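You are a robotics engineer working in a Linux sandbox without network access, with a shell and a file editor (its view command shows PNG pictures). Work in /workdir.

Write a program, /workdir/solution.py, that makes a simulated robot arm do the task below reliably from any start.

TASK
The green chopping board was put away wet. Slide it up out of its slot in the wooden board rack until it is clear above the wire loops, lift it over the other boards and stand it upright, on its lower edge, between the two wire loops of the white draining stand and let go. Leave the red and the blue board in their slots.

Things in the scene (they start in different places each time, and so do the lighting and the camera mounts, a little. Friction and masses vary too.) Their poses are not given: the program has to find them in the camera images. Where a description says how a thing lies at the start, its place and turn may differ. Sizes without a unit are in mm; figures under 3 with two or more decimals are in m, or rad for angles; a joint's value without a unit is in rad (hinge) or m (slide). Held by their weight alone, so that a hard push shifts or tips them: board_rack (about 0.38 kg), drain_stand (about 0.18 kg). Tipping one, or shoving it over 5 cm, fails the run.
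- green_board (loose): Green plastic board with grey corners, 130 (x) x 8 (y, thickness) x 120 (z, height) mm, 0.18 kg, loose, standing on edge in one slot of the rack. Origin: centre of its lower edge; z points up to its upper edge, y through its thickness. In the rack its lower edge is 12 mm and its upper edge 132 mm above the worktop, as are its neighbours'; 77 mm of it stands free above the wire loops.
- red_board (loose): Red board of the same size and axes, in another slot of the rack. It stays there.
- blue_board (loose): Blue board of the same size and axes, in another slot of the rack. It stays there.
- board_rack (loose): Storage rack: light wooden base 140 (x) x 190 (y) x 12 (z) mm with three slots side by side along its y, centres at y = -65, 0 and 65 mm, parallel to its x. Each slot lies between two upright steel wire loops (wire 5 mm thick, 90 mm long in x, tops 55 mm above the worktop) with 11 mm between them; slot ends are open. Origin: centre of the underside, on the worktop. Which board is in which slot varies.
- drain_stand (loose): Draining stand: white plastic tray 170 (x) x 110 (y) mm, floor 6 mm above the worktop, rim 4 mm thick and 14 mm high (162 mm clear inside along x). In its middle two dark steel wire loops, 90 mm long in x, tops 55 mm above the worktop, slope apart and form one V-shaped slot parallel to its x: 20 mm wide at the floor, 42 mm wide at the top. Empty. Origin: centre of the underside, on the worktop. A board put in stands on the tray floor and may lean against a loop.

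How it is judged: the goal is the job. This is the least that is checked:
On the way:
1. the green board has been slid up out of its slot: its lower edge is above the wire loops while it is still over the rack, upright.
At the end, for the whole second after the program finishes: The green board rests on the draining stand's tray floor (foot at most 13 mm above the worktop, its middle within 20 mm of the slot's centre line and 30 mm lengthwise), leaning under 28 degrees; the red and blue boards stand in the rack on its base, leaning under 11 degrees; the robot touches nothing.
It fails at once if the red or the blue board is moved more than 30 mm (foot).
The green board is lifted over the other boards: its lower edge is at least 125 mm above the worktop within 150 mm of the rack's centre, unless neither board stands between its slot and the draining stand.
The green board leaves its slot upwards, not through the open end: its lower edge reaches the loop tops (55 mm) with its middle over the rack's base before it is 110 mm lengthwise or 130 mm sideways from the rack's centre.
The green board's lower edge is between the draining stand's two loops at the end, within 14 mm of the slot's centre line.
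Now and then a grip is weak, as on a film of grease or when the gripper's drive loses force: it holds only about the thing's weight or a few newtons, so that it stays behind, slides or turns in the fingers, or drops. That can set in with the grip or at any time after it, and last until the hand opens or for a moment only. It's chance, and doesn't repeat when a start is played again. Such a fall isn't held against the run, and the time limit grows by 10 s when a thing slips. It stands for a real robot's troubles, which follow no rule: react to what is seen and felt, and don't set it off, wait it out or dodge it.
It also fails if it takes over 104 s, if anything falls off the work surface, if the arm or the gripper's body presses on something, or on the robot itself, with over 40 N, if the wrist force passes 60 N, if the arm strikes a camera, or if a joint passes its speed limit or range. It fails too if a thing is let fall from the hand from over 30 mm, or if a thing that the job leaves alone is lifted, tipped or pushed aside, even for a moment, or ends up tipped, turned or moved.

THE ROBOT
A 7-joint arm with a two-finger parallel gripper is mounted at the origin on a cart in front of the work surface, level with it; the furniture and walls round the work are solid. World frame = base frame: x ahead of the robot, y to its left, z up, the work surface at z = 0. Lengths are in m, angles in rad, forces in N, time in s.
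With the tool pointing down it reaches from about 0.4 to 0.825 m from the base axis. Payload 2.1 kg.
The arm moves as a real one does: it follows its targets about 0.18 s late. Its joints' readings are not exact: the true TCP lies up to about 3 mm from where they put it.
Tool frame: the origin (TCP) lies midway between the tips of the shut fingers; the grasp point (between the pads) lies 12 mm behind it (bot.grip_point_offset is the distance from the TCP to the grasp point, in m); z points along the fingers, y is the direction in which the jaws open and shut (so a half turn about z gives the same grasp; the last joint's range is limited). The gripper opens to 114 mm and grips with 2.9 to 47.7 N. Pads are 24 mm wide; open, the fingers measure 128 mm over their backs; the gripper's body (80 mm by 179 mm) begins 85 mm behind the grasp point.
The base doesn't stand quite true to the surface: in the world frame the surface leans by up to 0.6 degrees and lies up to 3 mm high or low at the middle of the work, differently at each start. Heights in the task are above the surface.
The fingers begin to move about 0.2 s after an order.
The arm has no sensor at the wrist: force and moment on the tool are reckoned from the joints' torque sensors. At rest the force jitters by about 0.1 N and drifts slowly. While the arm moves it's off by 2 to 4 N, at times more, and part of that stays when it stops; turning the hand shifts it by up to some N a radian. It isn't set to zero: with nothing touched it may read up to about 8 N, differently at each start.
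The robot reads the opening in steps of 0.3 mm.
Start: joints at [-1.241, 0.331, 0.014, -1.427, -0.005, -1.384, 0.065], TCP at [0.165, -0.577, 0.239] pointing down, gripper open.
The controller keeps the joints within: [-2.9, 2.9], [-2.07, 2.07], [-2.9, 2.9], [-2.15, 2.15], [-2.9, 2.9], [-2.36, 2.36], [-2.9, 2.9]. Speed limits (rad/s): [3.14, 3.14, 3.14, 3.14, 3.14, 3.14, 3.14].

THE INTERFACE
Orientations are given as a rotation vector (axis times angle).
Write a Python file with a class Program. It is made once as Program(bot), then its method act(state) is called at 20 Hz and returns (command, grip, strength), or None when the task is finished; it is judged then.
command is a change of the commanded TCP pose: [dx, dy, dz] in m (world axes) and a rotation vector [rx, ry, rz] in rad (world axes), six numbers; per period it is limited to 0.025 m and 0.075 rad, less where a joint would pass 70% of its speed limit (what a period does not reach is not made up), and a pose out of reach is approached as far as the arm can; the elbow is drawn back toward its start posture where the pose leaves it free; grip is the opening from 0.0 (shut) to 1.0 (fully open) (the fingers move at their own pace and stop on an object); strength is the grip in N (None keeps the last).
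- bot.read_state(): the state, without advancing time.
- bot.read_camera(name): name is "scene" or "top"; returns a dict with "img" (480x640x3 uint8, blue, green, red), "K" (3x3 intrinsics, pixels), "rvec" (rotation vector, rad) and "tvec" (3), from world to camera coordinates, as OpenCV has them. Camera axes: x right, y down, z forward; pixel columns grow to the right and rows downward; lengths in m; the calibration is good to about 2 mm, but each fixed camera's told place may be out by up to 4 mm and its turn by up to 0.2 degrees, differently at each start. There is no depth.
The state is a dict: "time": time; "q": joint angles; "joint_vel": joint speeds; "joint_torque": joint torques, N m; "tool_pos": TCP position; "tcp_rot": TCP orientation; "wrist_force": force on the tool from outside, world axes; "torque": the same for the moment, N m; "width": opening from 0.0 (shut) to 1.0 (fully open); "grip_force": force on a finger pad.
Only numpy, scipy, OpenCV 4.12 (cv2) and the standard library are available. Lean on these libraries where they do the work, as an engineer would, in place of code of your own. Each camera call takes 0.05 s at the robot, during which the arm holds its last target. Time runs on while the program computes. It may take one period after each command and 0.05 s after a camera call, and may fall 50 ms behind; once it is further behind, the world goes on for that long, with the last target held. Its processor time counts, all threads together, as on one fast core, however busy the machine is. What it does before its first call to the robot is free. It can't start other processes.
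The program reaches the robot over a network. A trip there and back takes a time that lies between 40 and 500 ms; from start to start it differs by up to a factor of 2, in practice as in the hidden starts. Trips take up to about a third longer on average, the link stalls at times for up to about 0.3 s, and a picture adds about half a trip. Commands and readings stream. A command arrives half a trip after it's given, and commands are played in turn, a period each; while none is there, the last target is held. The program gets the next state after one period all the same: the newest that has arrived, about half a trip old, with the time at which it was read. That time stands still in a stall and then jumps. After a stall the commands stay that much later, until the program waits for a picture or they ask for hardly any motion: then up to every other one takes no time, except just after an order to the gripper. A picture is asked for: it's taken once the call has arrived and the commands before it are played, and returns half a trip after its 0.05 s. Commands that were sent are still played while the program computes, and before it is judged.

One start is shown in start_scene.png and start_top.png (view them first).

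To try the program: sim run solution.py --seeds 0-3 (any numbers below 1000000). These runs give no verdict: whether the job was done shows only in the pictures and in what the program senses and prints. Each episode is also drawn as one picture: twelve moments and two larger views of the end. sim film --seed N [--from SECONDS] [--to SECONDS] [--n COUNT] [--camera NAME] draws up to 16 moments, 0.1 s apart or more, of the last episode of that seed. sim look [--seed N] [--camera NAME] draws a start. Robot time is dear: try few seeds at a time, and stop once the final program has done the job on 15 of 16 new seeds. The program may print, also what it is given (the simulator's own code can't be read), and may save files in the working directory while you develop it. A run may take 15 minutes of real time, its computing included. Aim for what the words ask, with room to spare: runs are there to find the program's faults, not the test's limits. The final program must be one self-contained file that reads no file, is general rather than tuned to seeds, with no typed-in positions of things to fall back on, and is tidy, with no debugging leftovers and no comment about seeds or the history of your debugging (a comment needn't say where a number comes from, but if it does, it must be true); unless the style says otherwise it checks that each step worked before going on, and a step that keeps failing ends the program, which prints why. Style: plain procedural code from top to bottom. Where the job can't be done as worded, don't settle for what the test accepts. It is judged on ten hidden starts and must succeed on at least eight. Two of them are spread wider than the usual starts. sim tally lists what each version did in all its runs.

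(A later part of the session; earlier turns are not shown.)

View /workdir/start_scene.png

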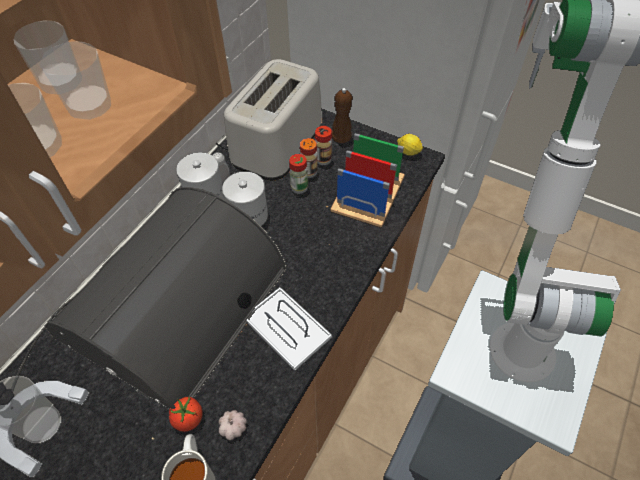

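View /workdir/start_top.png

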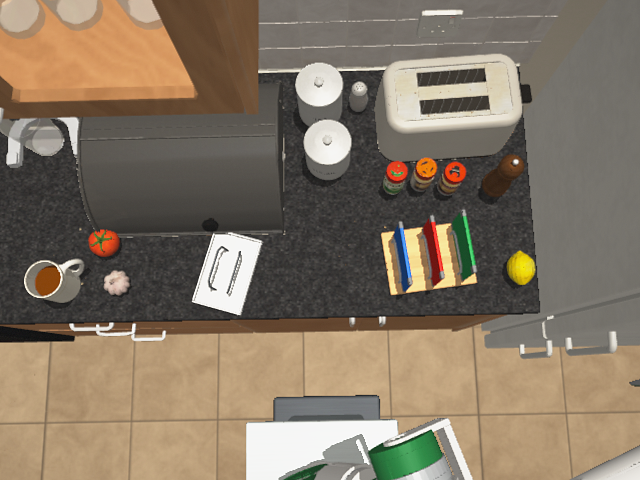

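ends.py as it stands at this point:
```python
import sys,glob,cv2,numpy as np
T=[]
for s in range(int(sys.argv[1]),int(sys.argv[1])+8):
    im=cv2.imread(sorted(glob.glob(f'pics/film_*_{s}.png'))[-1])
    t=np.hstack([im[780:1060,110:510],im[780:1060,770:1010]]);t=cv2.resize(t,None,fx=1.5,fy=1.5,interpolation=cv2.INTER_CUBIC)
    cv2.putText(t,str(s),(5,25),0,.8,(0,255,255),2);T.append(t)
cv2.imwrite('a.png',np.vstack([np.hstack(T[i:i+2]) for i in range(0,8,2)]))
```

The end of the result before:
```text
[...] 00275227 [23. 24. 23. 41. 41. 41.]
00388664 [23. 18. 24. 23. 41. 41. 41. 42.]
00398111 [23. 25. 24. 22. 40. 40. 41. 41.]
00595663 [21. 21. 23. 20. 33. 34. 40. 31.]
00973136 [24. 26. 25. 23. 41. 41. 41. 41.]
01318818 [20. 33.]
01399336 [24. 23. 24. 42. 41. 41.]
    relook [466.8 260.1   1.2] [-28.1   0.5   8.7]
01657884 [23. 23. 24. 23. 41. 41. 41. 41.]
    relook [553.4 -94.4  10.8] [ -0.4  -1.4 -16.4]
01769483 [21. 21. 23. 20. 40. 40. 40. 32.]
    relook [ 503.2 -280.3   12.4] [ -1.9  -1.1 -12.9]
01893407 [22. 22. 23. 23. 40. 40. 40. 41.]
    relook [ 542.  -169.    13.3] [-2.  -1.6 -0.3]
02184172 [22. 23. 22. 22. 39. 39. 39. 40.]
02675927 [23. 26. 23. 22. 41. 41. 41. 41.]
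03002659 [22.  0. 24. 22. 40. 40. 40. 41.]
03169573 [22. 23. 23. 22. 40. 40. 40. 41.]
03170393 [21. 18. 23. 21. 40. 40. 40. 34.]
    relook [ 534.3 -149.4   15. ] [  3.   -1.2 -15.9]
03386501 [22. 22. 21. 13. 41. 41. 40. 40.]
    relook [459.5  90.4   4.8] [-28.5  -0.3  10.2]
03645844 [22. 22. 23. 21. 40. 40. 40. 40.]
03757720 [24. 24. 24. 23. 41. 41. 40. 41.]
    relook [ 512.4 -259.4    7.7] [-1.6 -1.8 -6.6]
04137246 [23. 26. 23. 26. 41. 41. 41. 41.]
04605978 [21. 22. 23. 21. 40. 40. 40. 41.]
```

```bash
cd /workdir; md5sum solution.py; awk 'length>100' solution.py; sim run solution.py --seeds 300-307 | grep -v drawn; python3 ends.py 300
```

View /workdir/a.png

```text
a56d380c74b12211623a68cb36938d1d  solution.py
seed 300: ran (52.07 s, 1.3 s of it while the program computed)
  peaks (forces smoothed over 0.04 s; joint_speed as a share of its limit): {'wrist_N': 19.15, 'joint_speed': 0.32}
  printed:
    Done: the green board stands in the draining stand.
seed 301: ran (52.35 s, 1.14 s of it while the program computed)
  peaks (forces smoothed over 0.04 s; joint_speed as a share of its limit): {'wrist_N': 19.38, 'joint_speed': 0.31}
  printed:
    Done: the green board stands in the draining stand.
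seed 302: ran (52.68 s, 1.09 s of it while the program computed)
  peaks (forces smoothed over 0.04 s; joint_speed as a share of its limit): {'wrist_N': 23.48, 'joint_speed': 0.26}
  printed:
    Done: the green board stands in the draining stand.
seed 303: ran (50.98 s, 1.27 s of it while the program computed)
  peaks (forces smoothed over 0.04 s; joint_speed as a share of its limit): {'wrist_N': 21.61, 'joint_speed': 0.26}
  printed:
    Done: the green board stands in the draining stand.
seed 304: ran (49.24 s, 1.27 s of it while the program computed)
  peaks (forces smoothed over 0.04 s; joint_speed as a share of its limit): {'wrist_N': 15.26, 'joint_speed': 0.27}
  printed:
    Done: the green board stands in the draining stand.
seed 305: ran (47.93 s, 1.06 s of it while the program computed)
  peaks (forces smoothed over 0.04 s; joint_speed as a share of its limit): {'wrist_N': 18.3, 'joint_speed': 0.2}
  printed:
    Done: the green board stands in the draining stand.
seed 306: ran (79.32 s, 1.77 s of it while the program computed)
  peaks (forces smoothed over 0.04 s; joint_speed as a share of its limit): {'wrist_N': 16.1, 'joint_speed': 0.3}
  printed:
    Attempt 1: the grip gave way during the lift, so the board was put back.
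    Done: the green board stands in the draining stand.
seed 307: ran (49.5 s, 1.18 s of it while the program computed)
  peaks (forces smoothed over 0.04 s; joint_speed as a share of its limit): {'wrist_N': 19.79, 'joint_speed': 0.22}
  printed:
    Done: the green board stands in the draining stand.
8 run
```

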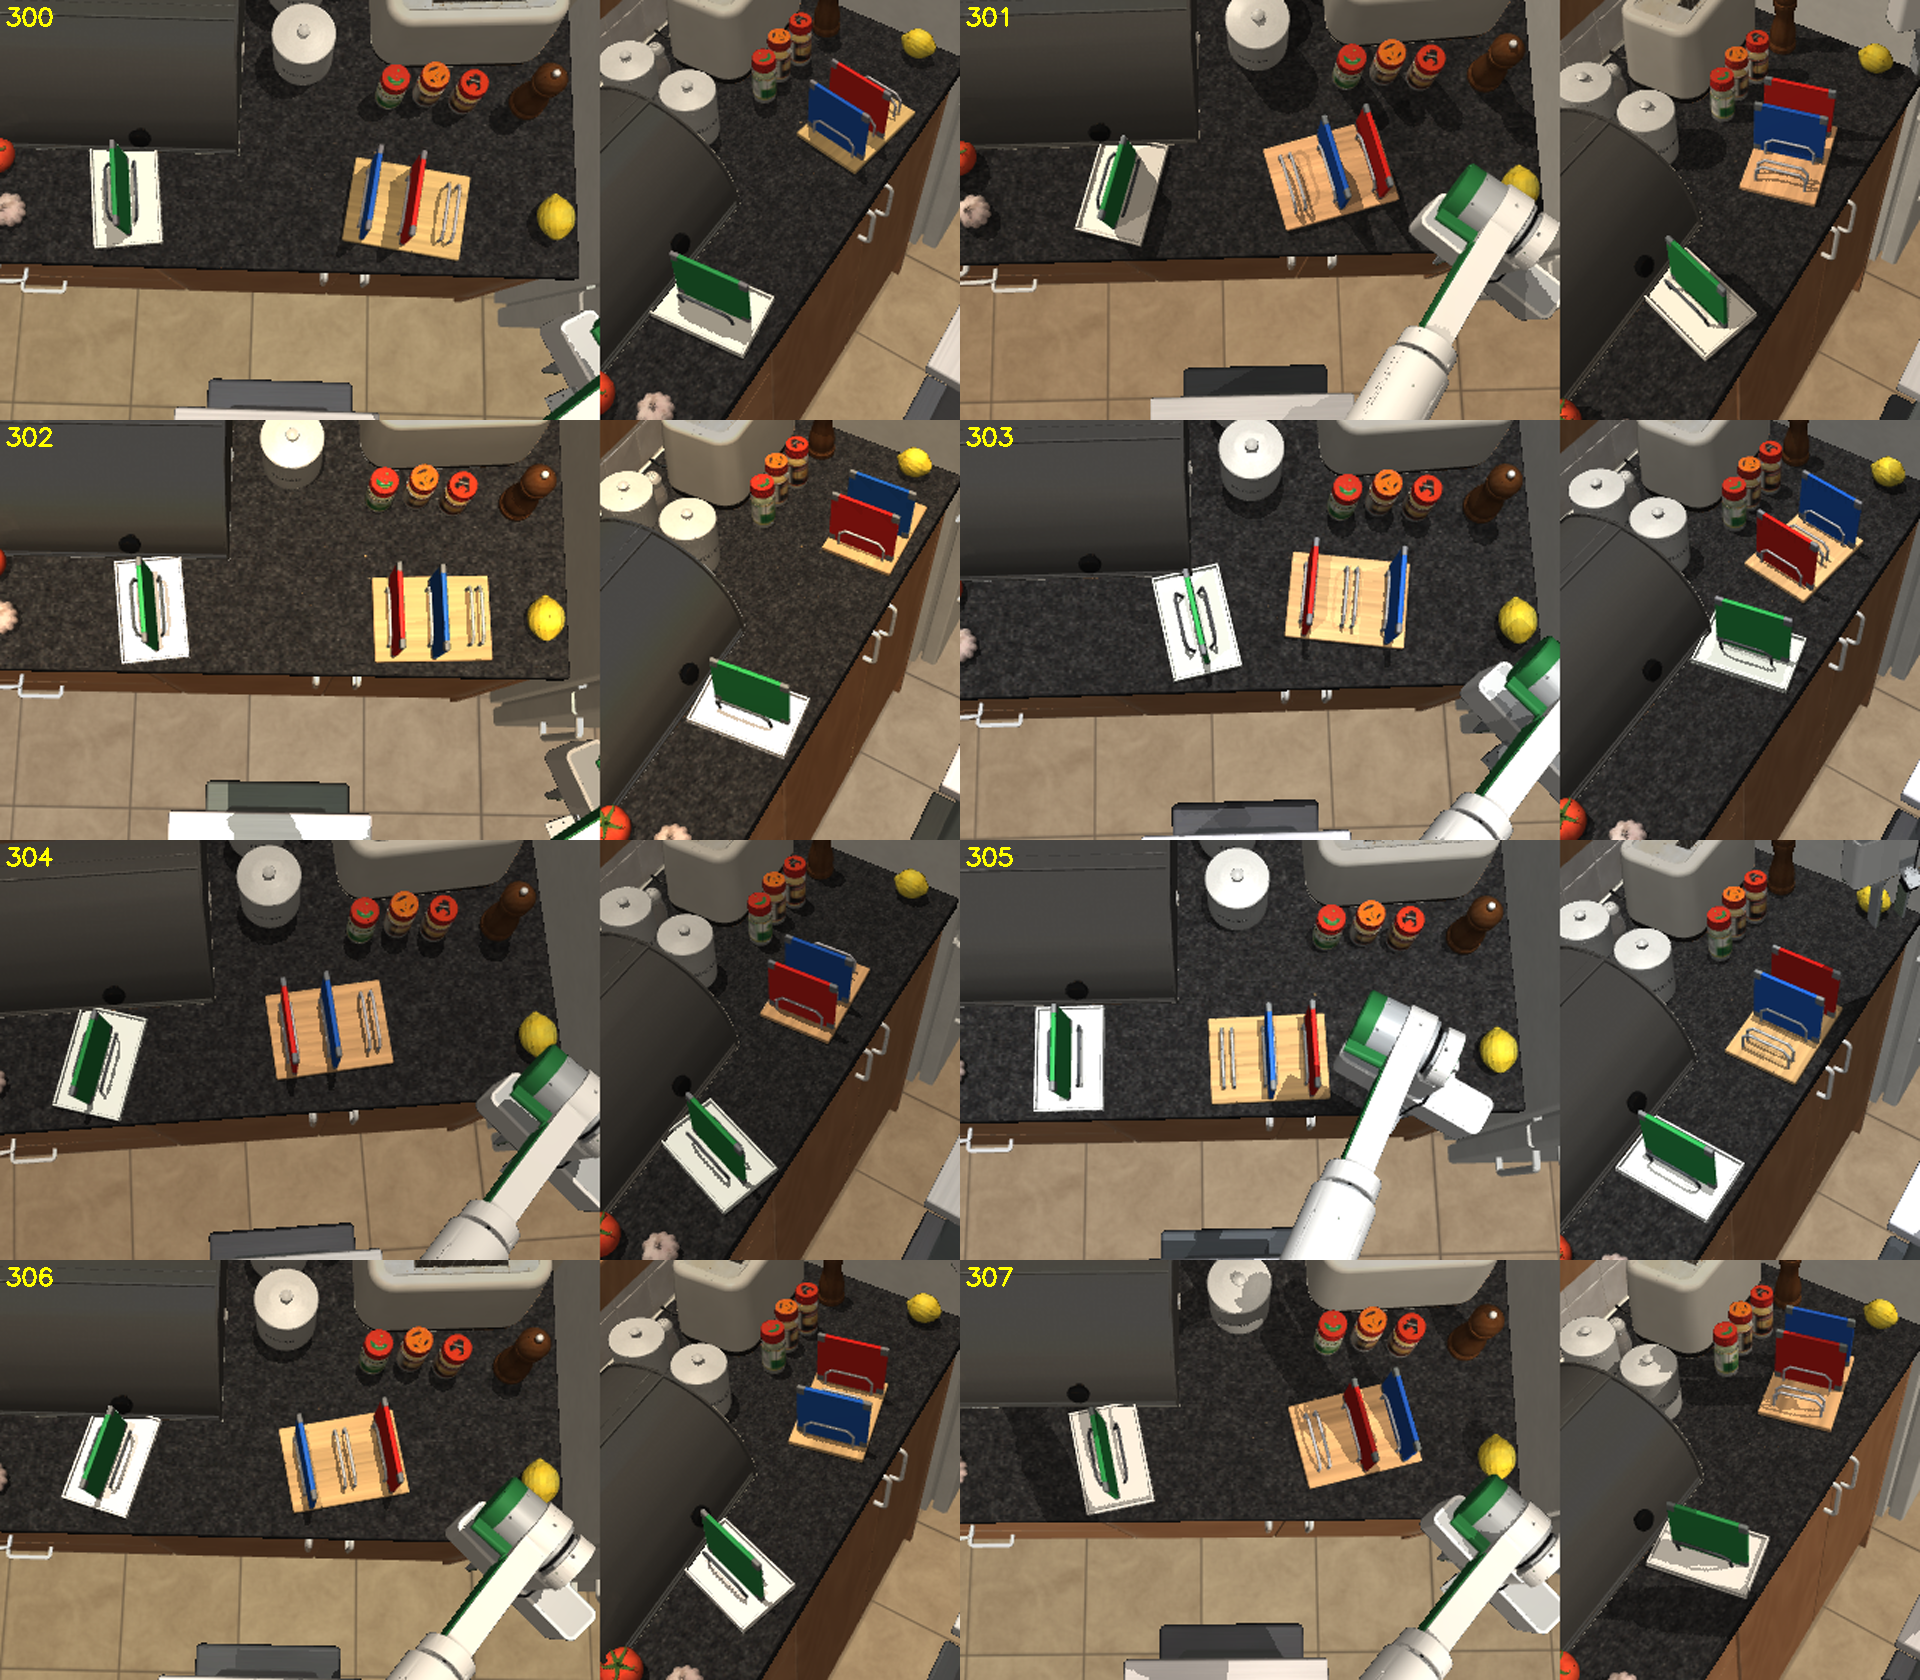

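```bash
cd /workdir; sim run solution.py --seeds 308-315 | grep -v drawn; python3 ends.py 308; f=$(sim film --seed 306 --from 16 --to 34 --n 12 --camera scene | grep -o '/workdir/pics/[^ ]*png'); cp $f b.png
```

View /workdir/a.png

View /workdir/b.png

```text
seed 308: ran (49.88 s, 0.98 s of it while the program computed)
  peaks (forces smoothed over 0.04 s; joint_speed as a share of its limit): {'wrist_N': 19.28, 'joint_speed': 0.22}
  printed:
    Done: the green board stands in the draining stand.
seed 309: ran (50.5 s, 1.17 s of it while the program computed)
  peaks (forces smoothed over 0.04 s; joint_speed as a share of its limit): {'wrist_N': 19.05, 'joint_speed': 0.23}
  printed:
    Done: the green board stands in the draining stand.
seed 310: ran (53.56 s, 1.23 s of it while the program computed)
  peaks (forces smoothed over 0.04 s; joint_speed as a share of its limit): {'wrist_N': 18.9, 'joint_speed': 0.21}
  printed:
    Done: the green board stands in the draining stand.
seed 311: ran (52.21 s, 1.22 s of it while the program computed)
  peaks (forces smoothed over 0.04 s; joint_speed as a share of its limit): {'wrist_N': 13.15, 'joint_speed': 0.26}
  printed:
    The board has shifted in the fingers; allowing for it.
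    Done: the green board stands in the draining stand.
seed 312: ran (52.08 s, 1.17 s of it while the program computed)
  peaks (forces smoothed over 0.04 s; joint_speed as a share of its limit): {'wrist_N': 20.25, 'joint_speed': 0.21}
  printed:
    Done: the green board stands in the draining stand.
seed 313: ran (51.01 s, 1.26 s of it while the program computed)
  peaks (forces smoothed over 0.04 s; joint_speed as a share of its limit): {'wrist_N': 20.24, 'joint_speed': 0.16}
  printed:
    Done: the green board stands in the draining stand.
seed 314: ran (51.95 s, 1.19 s of it while the program computed)
  peaks (forces smoothed over 0.04 s; joint_speed as a share of its limit): {'wrist_N': 21.64, 'joint_speed': 0.23}
  printed:
    Done: the green board stands in the draining stand.
seed 315: ran (50.11 s, 1.06 s of it while the program computed)
  peaks (forces smoothed over 0.04 s; joint_speed as a share of its limit): {'wrist_N': 16.68, 'joint_speed': 0.17}
  printed:
    Done: the green board stands in the draining stand.
8 run
```

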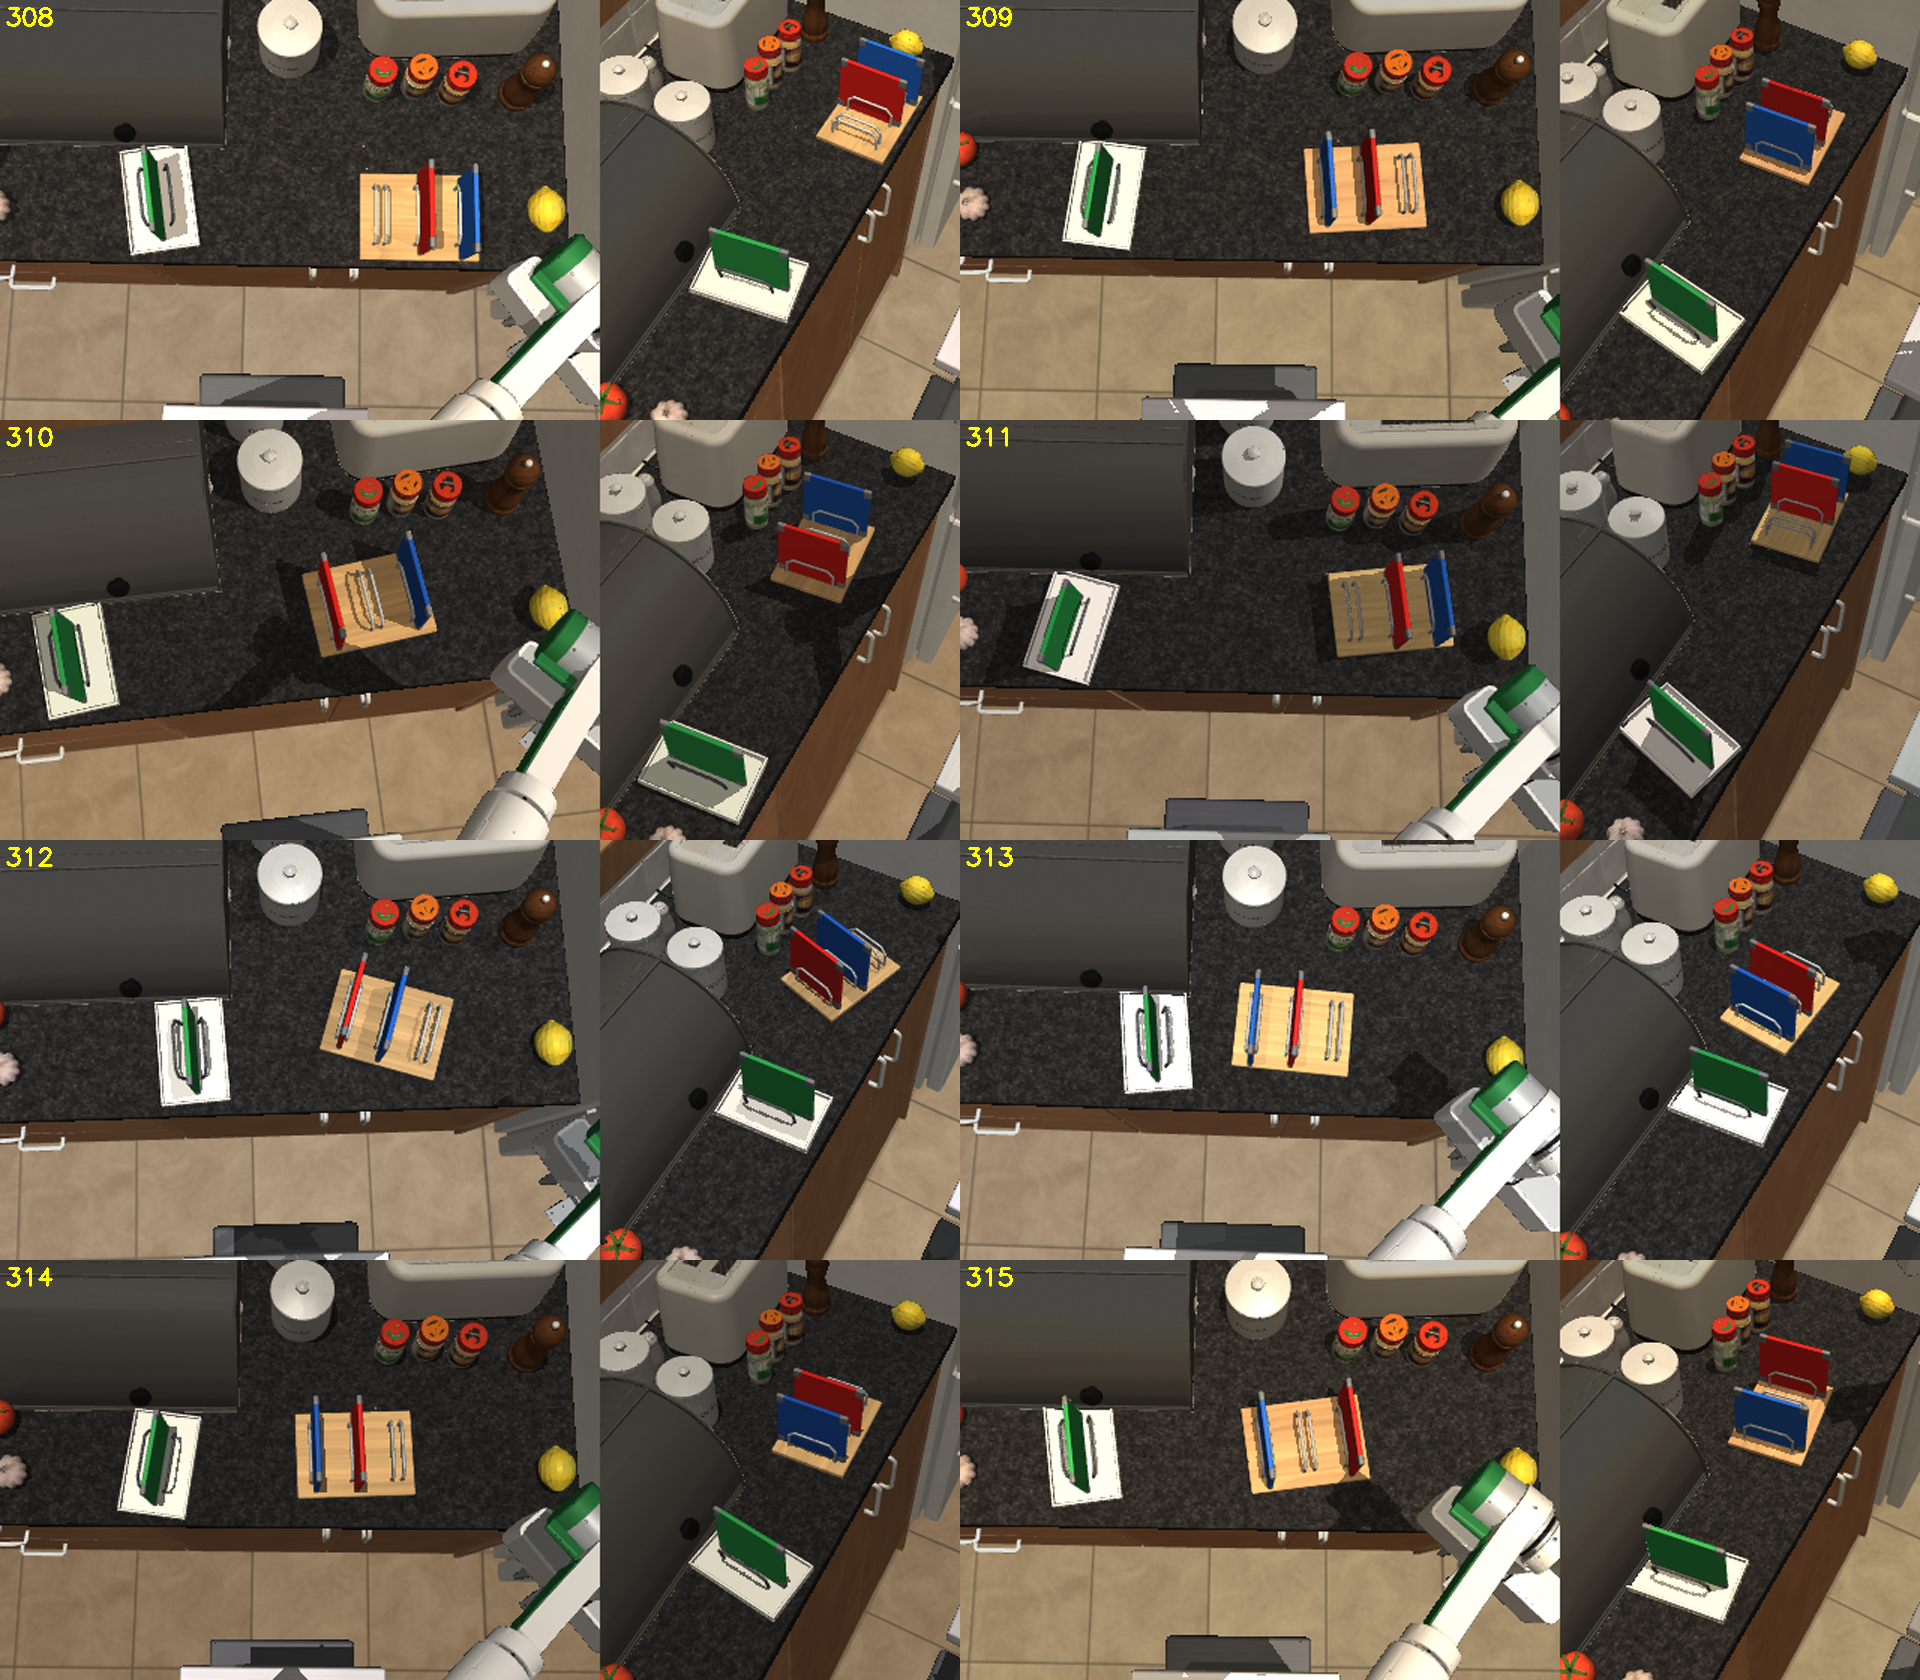

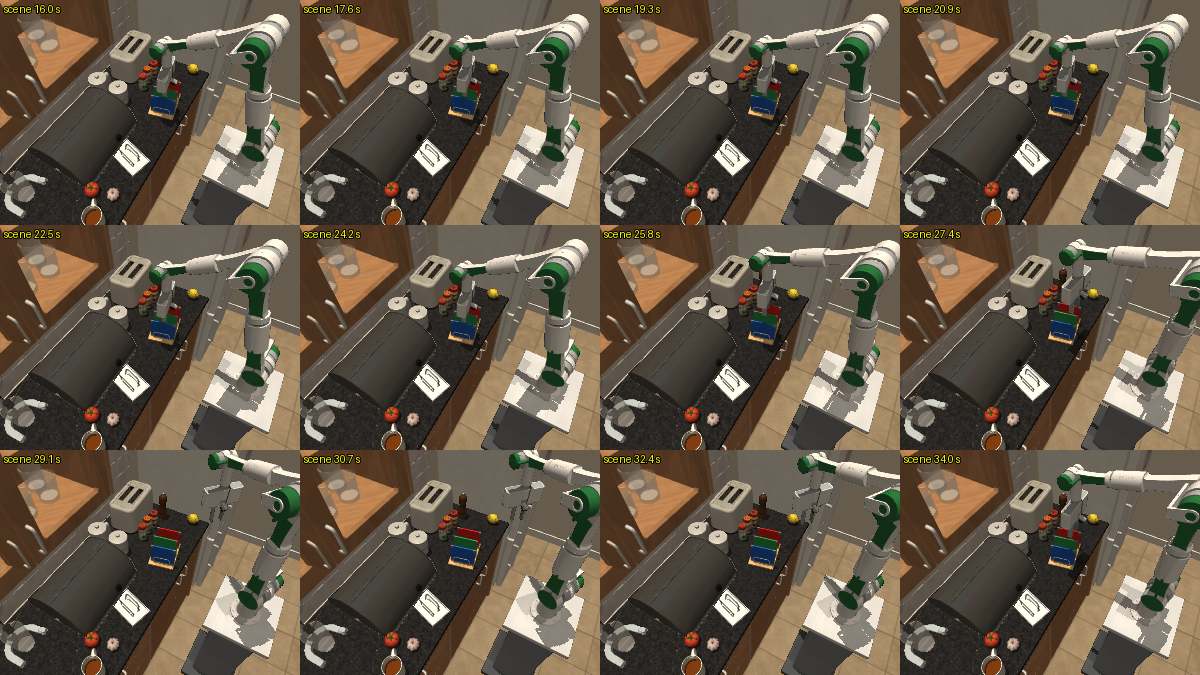

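```bash
cd /workdir; mkdir -p dev; for f in *.py *.txt a.png b.png m0.png m1.png data; do [ $f != solution.py ] && mv $f dev/; done; md5sum solution.py; grep -nE 'seed|open\(|pickle|debug' solution.py; sim tally
```

```text
a56d380c74b12211623a68cb36938d1d  solution.py
versions 1-4: 21 runs
version 5, inj.py: 1 runs, on seeds 20; peak wrist force 16 N, highest fall 0 mm, largest shift of a thing to be left alone 6 mm
version 6, inj.py: 1 runs, on seeds 21; peak wrist force 16 N, highest fall 89 mm, largest shift of a thing to be left alone 2 mm
version 7, inj.py: 1 runs, on seeds 22; peak wrist force 10 N, highest fall 93 mm, largest shift of a thing to be left alone 2 mm
version 8, inj.py: 1 runs, on seeds 23; peak wrist force 14 N, highest fall 1 mm, largest shift of a thing to be left alone 2 mm
version 9, inj.py: 1 runs, on seeds 24; peak wrist force 3 N, highest fall 840 mm, largest shift of a thing to be left alone 3 mm
version 10, inj.py: 1 runs, on seeds 25; peak wrist force 25 N, highest fall 130 mm, largest shift of a thing to be left alone 0 mm
version 11, inj.py: 1 runs, on seeds 26; peak wrist force 3 N, highest fall 637 mm, largest shift of a thing to be left alone 5 mm
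version 12, inj.py: 1 runs, on seeds 27; peak wrist force 13 N, highest fall 84 mm, largest shift of a thing to be left alone 4 mm
version 13, inj.py: 1 runs, on seeds 28; peak wrist force 18 N, highest fall 0 mm, largest shift of a thing to be left alone 2 mm
version 14, solution.py: 8 runs, on seeds 100-107; peak wrist force 21 N, highest fall 0 mm, largest shift of a thing to be left alone 6 mm
version 15, grab.py: 25 runs, on seeds 102,200-223; peak wrist force 0 N, highest fall 0 mm, largest shift of a thing to be left alone 0 mm
version 16, solution.py as it stands: 16 runs, on seeds 300-315; peak wrist force 24 N, highest fall 0 mm, largest shift of a thing to be left alone 5 mm
```

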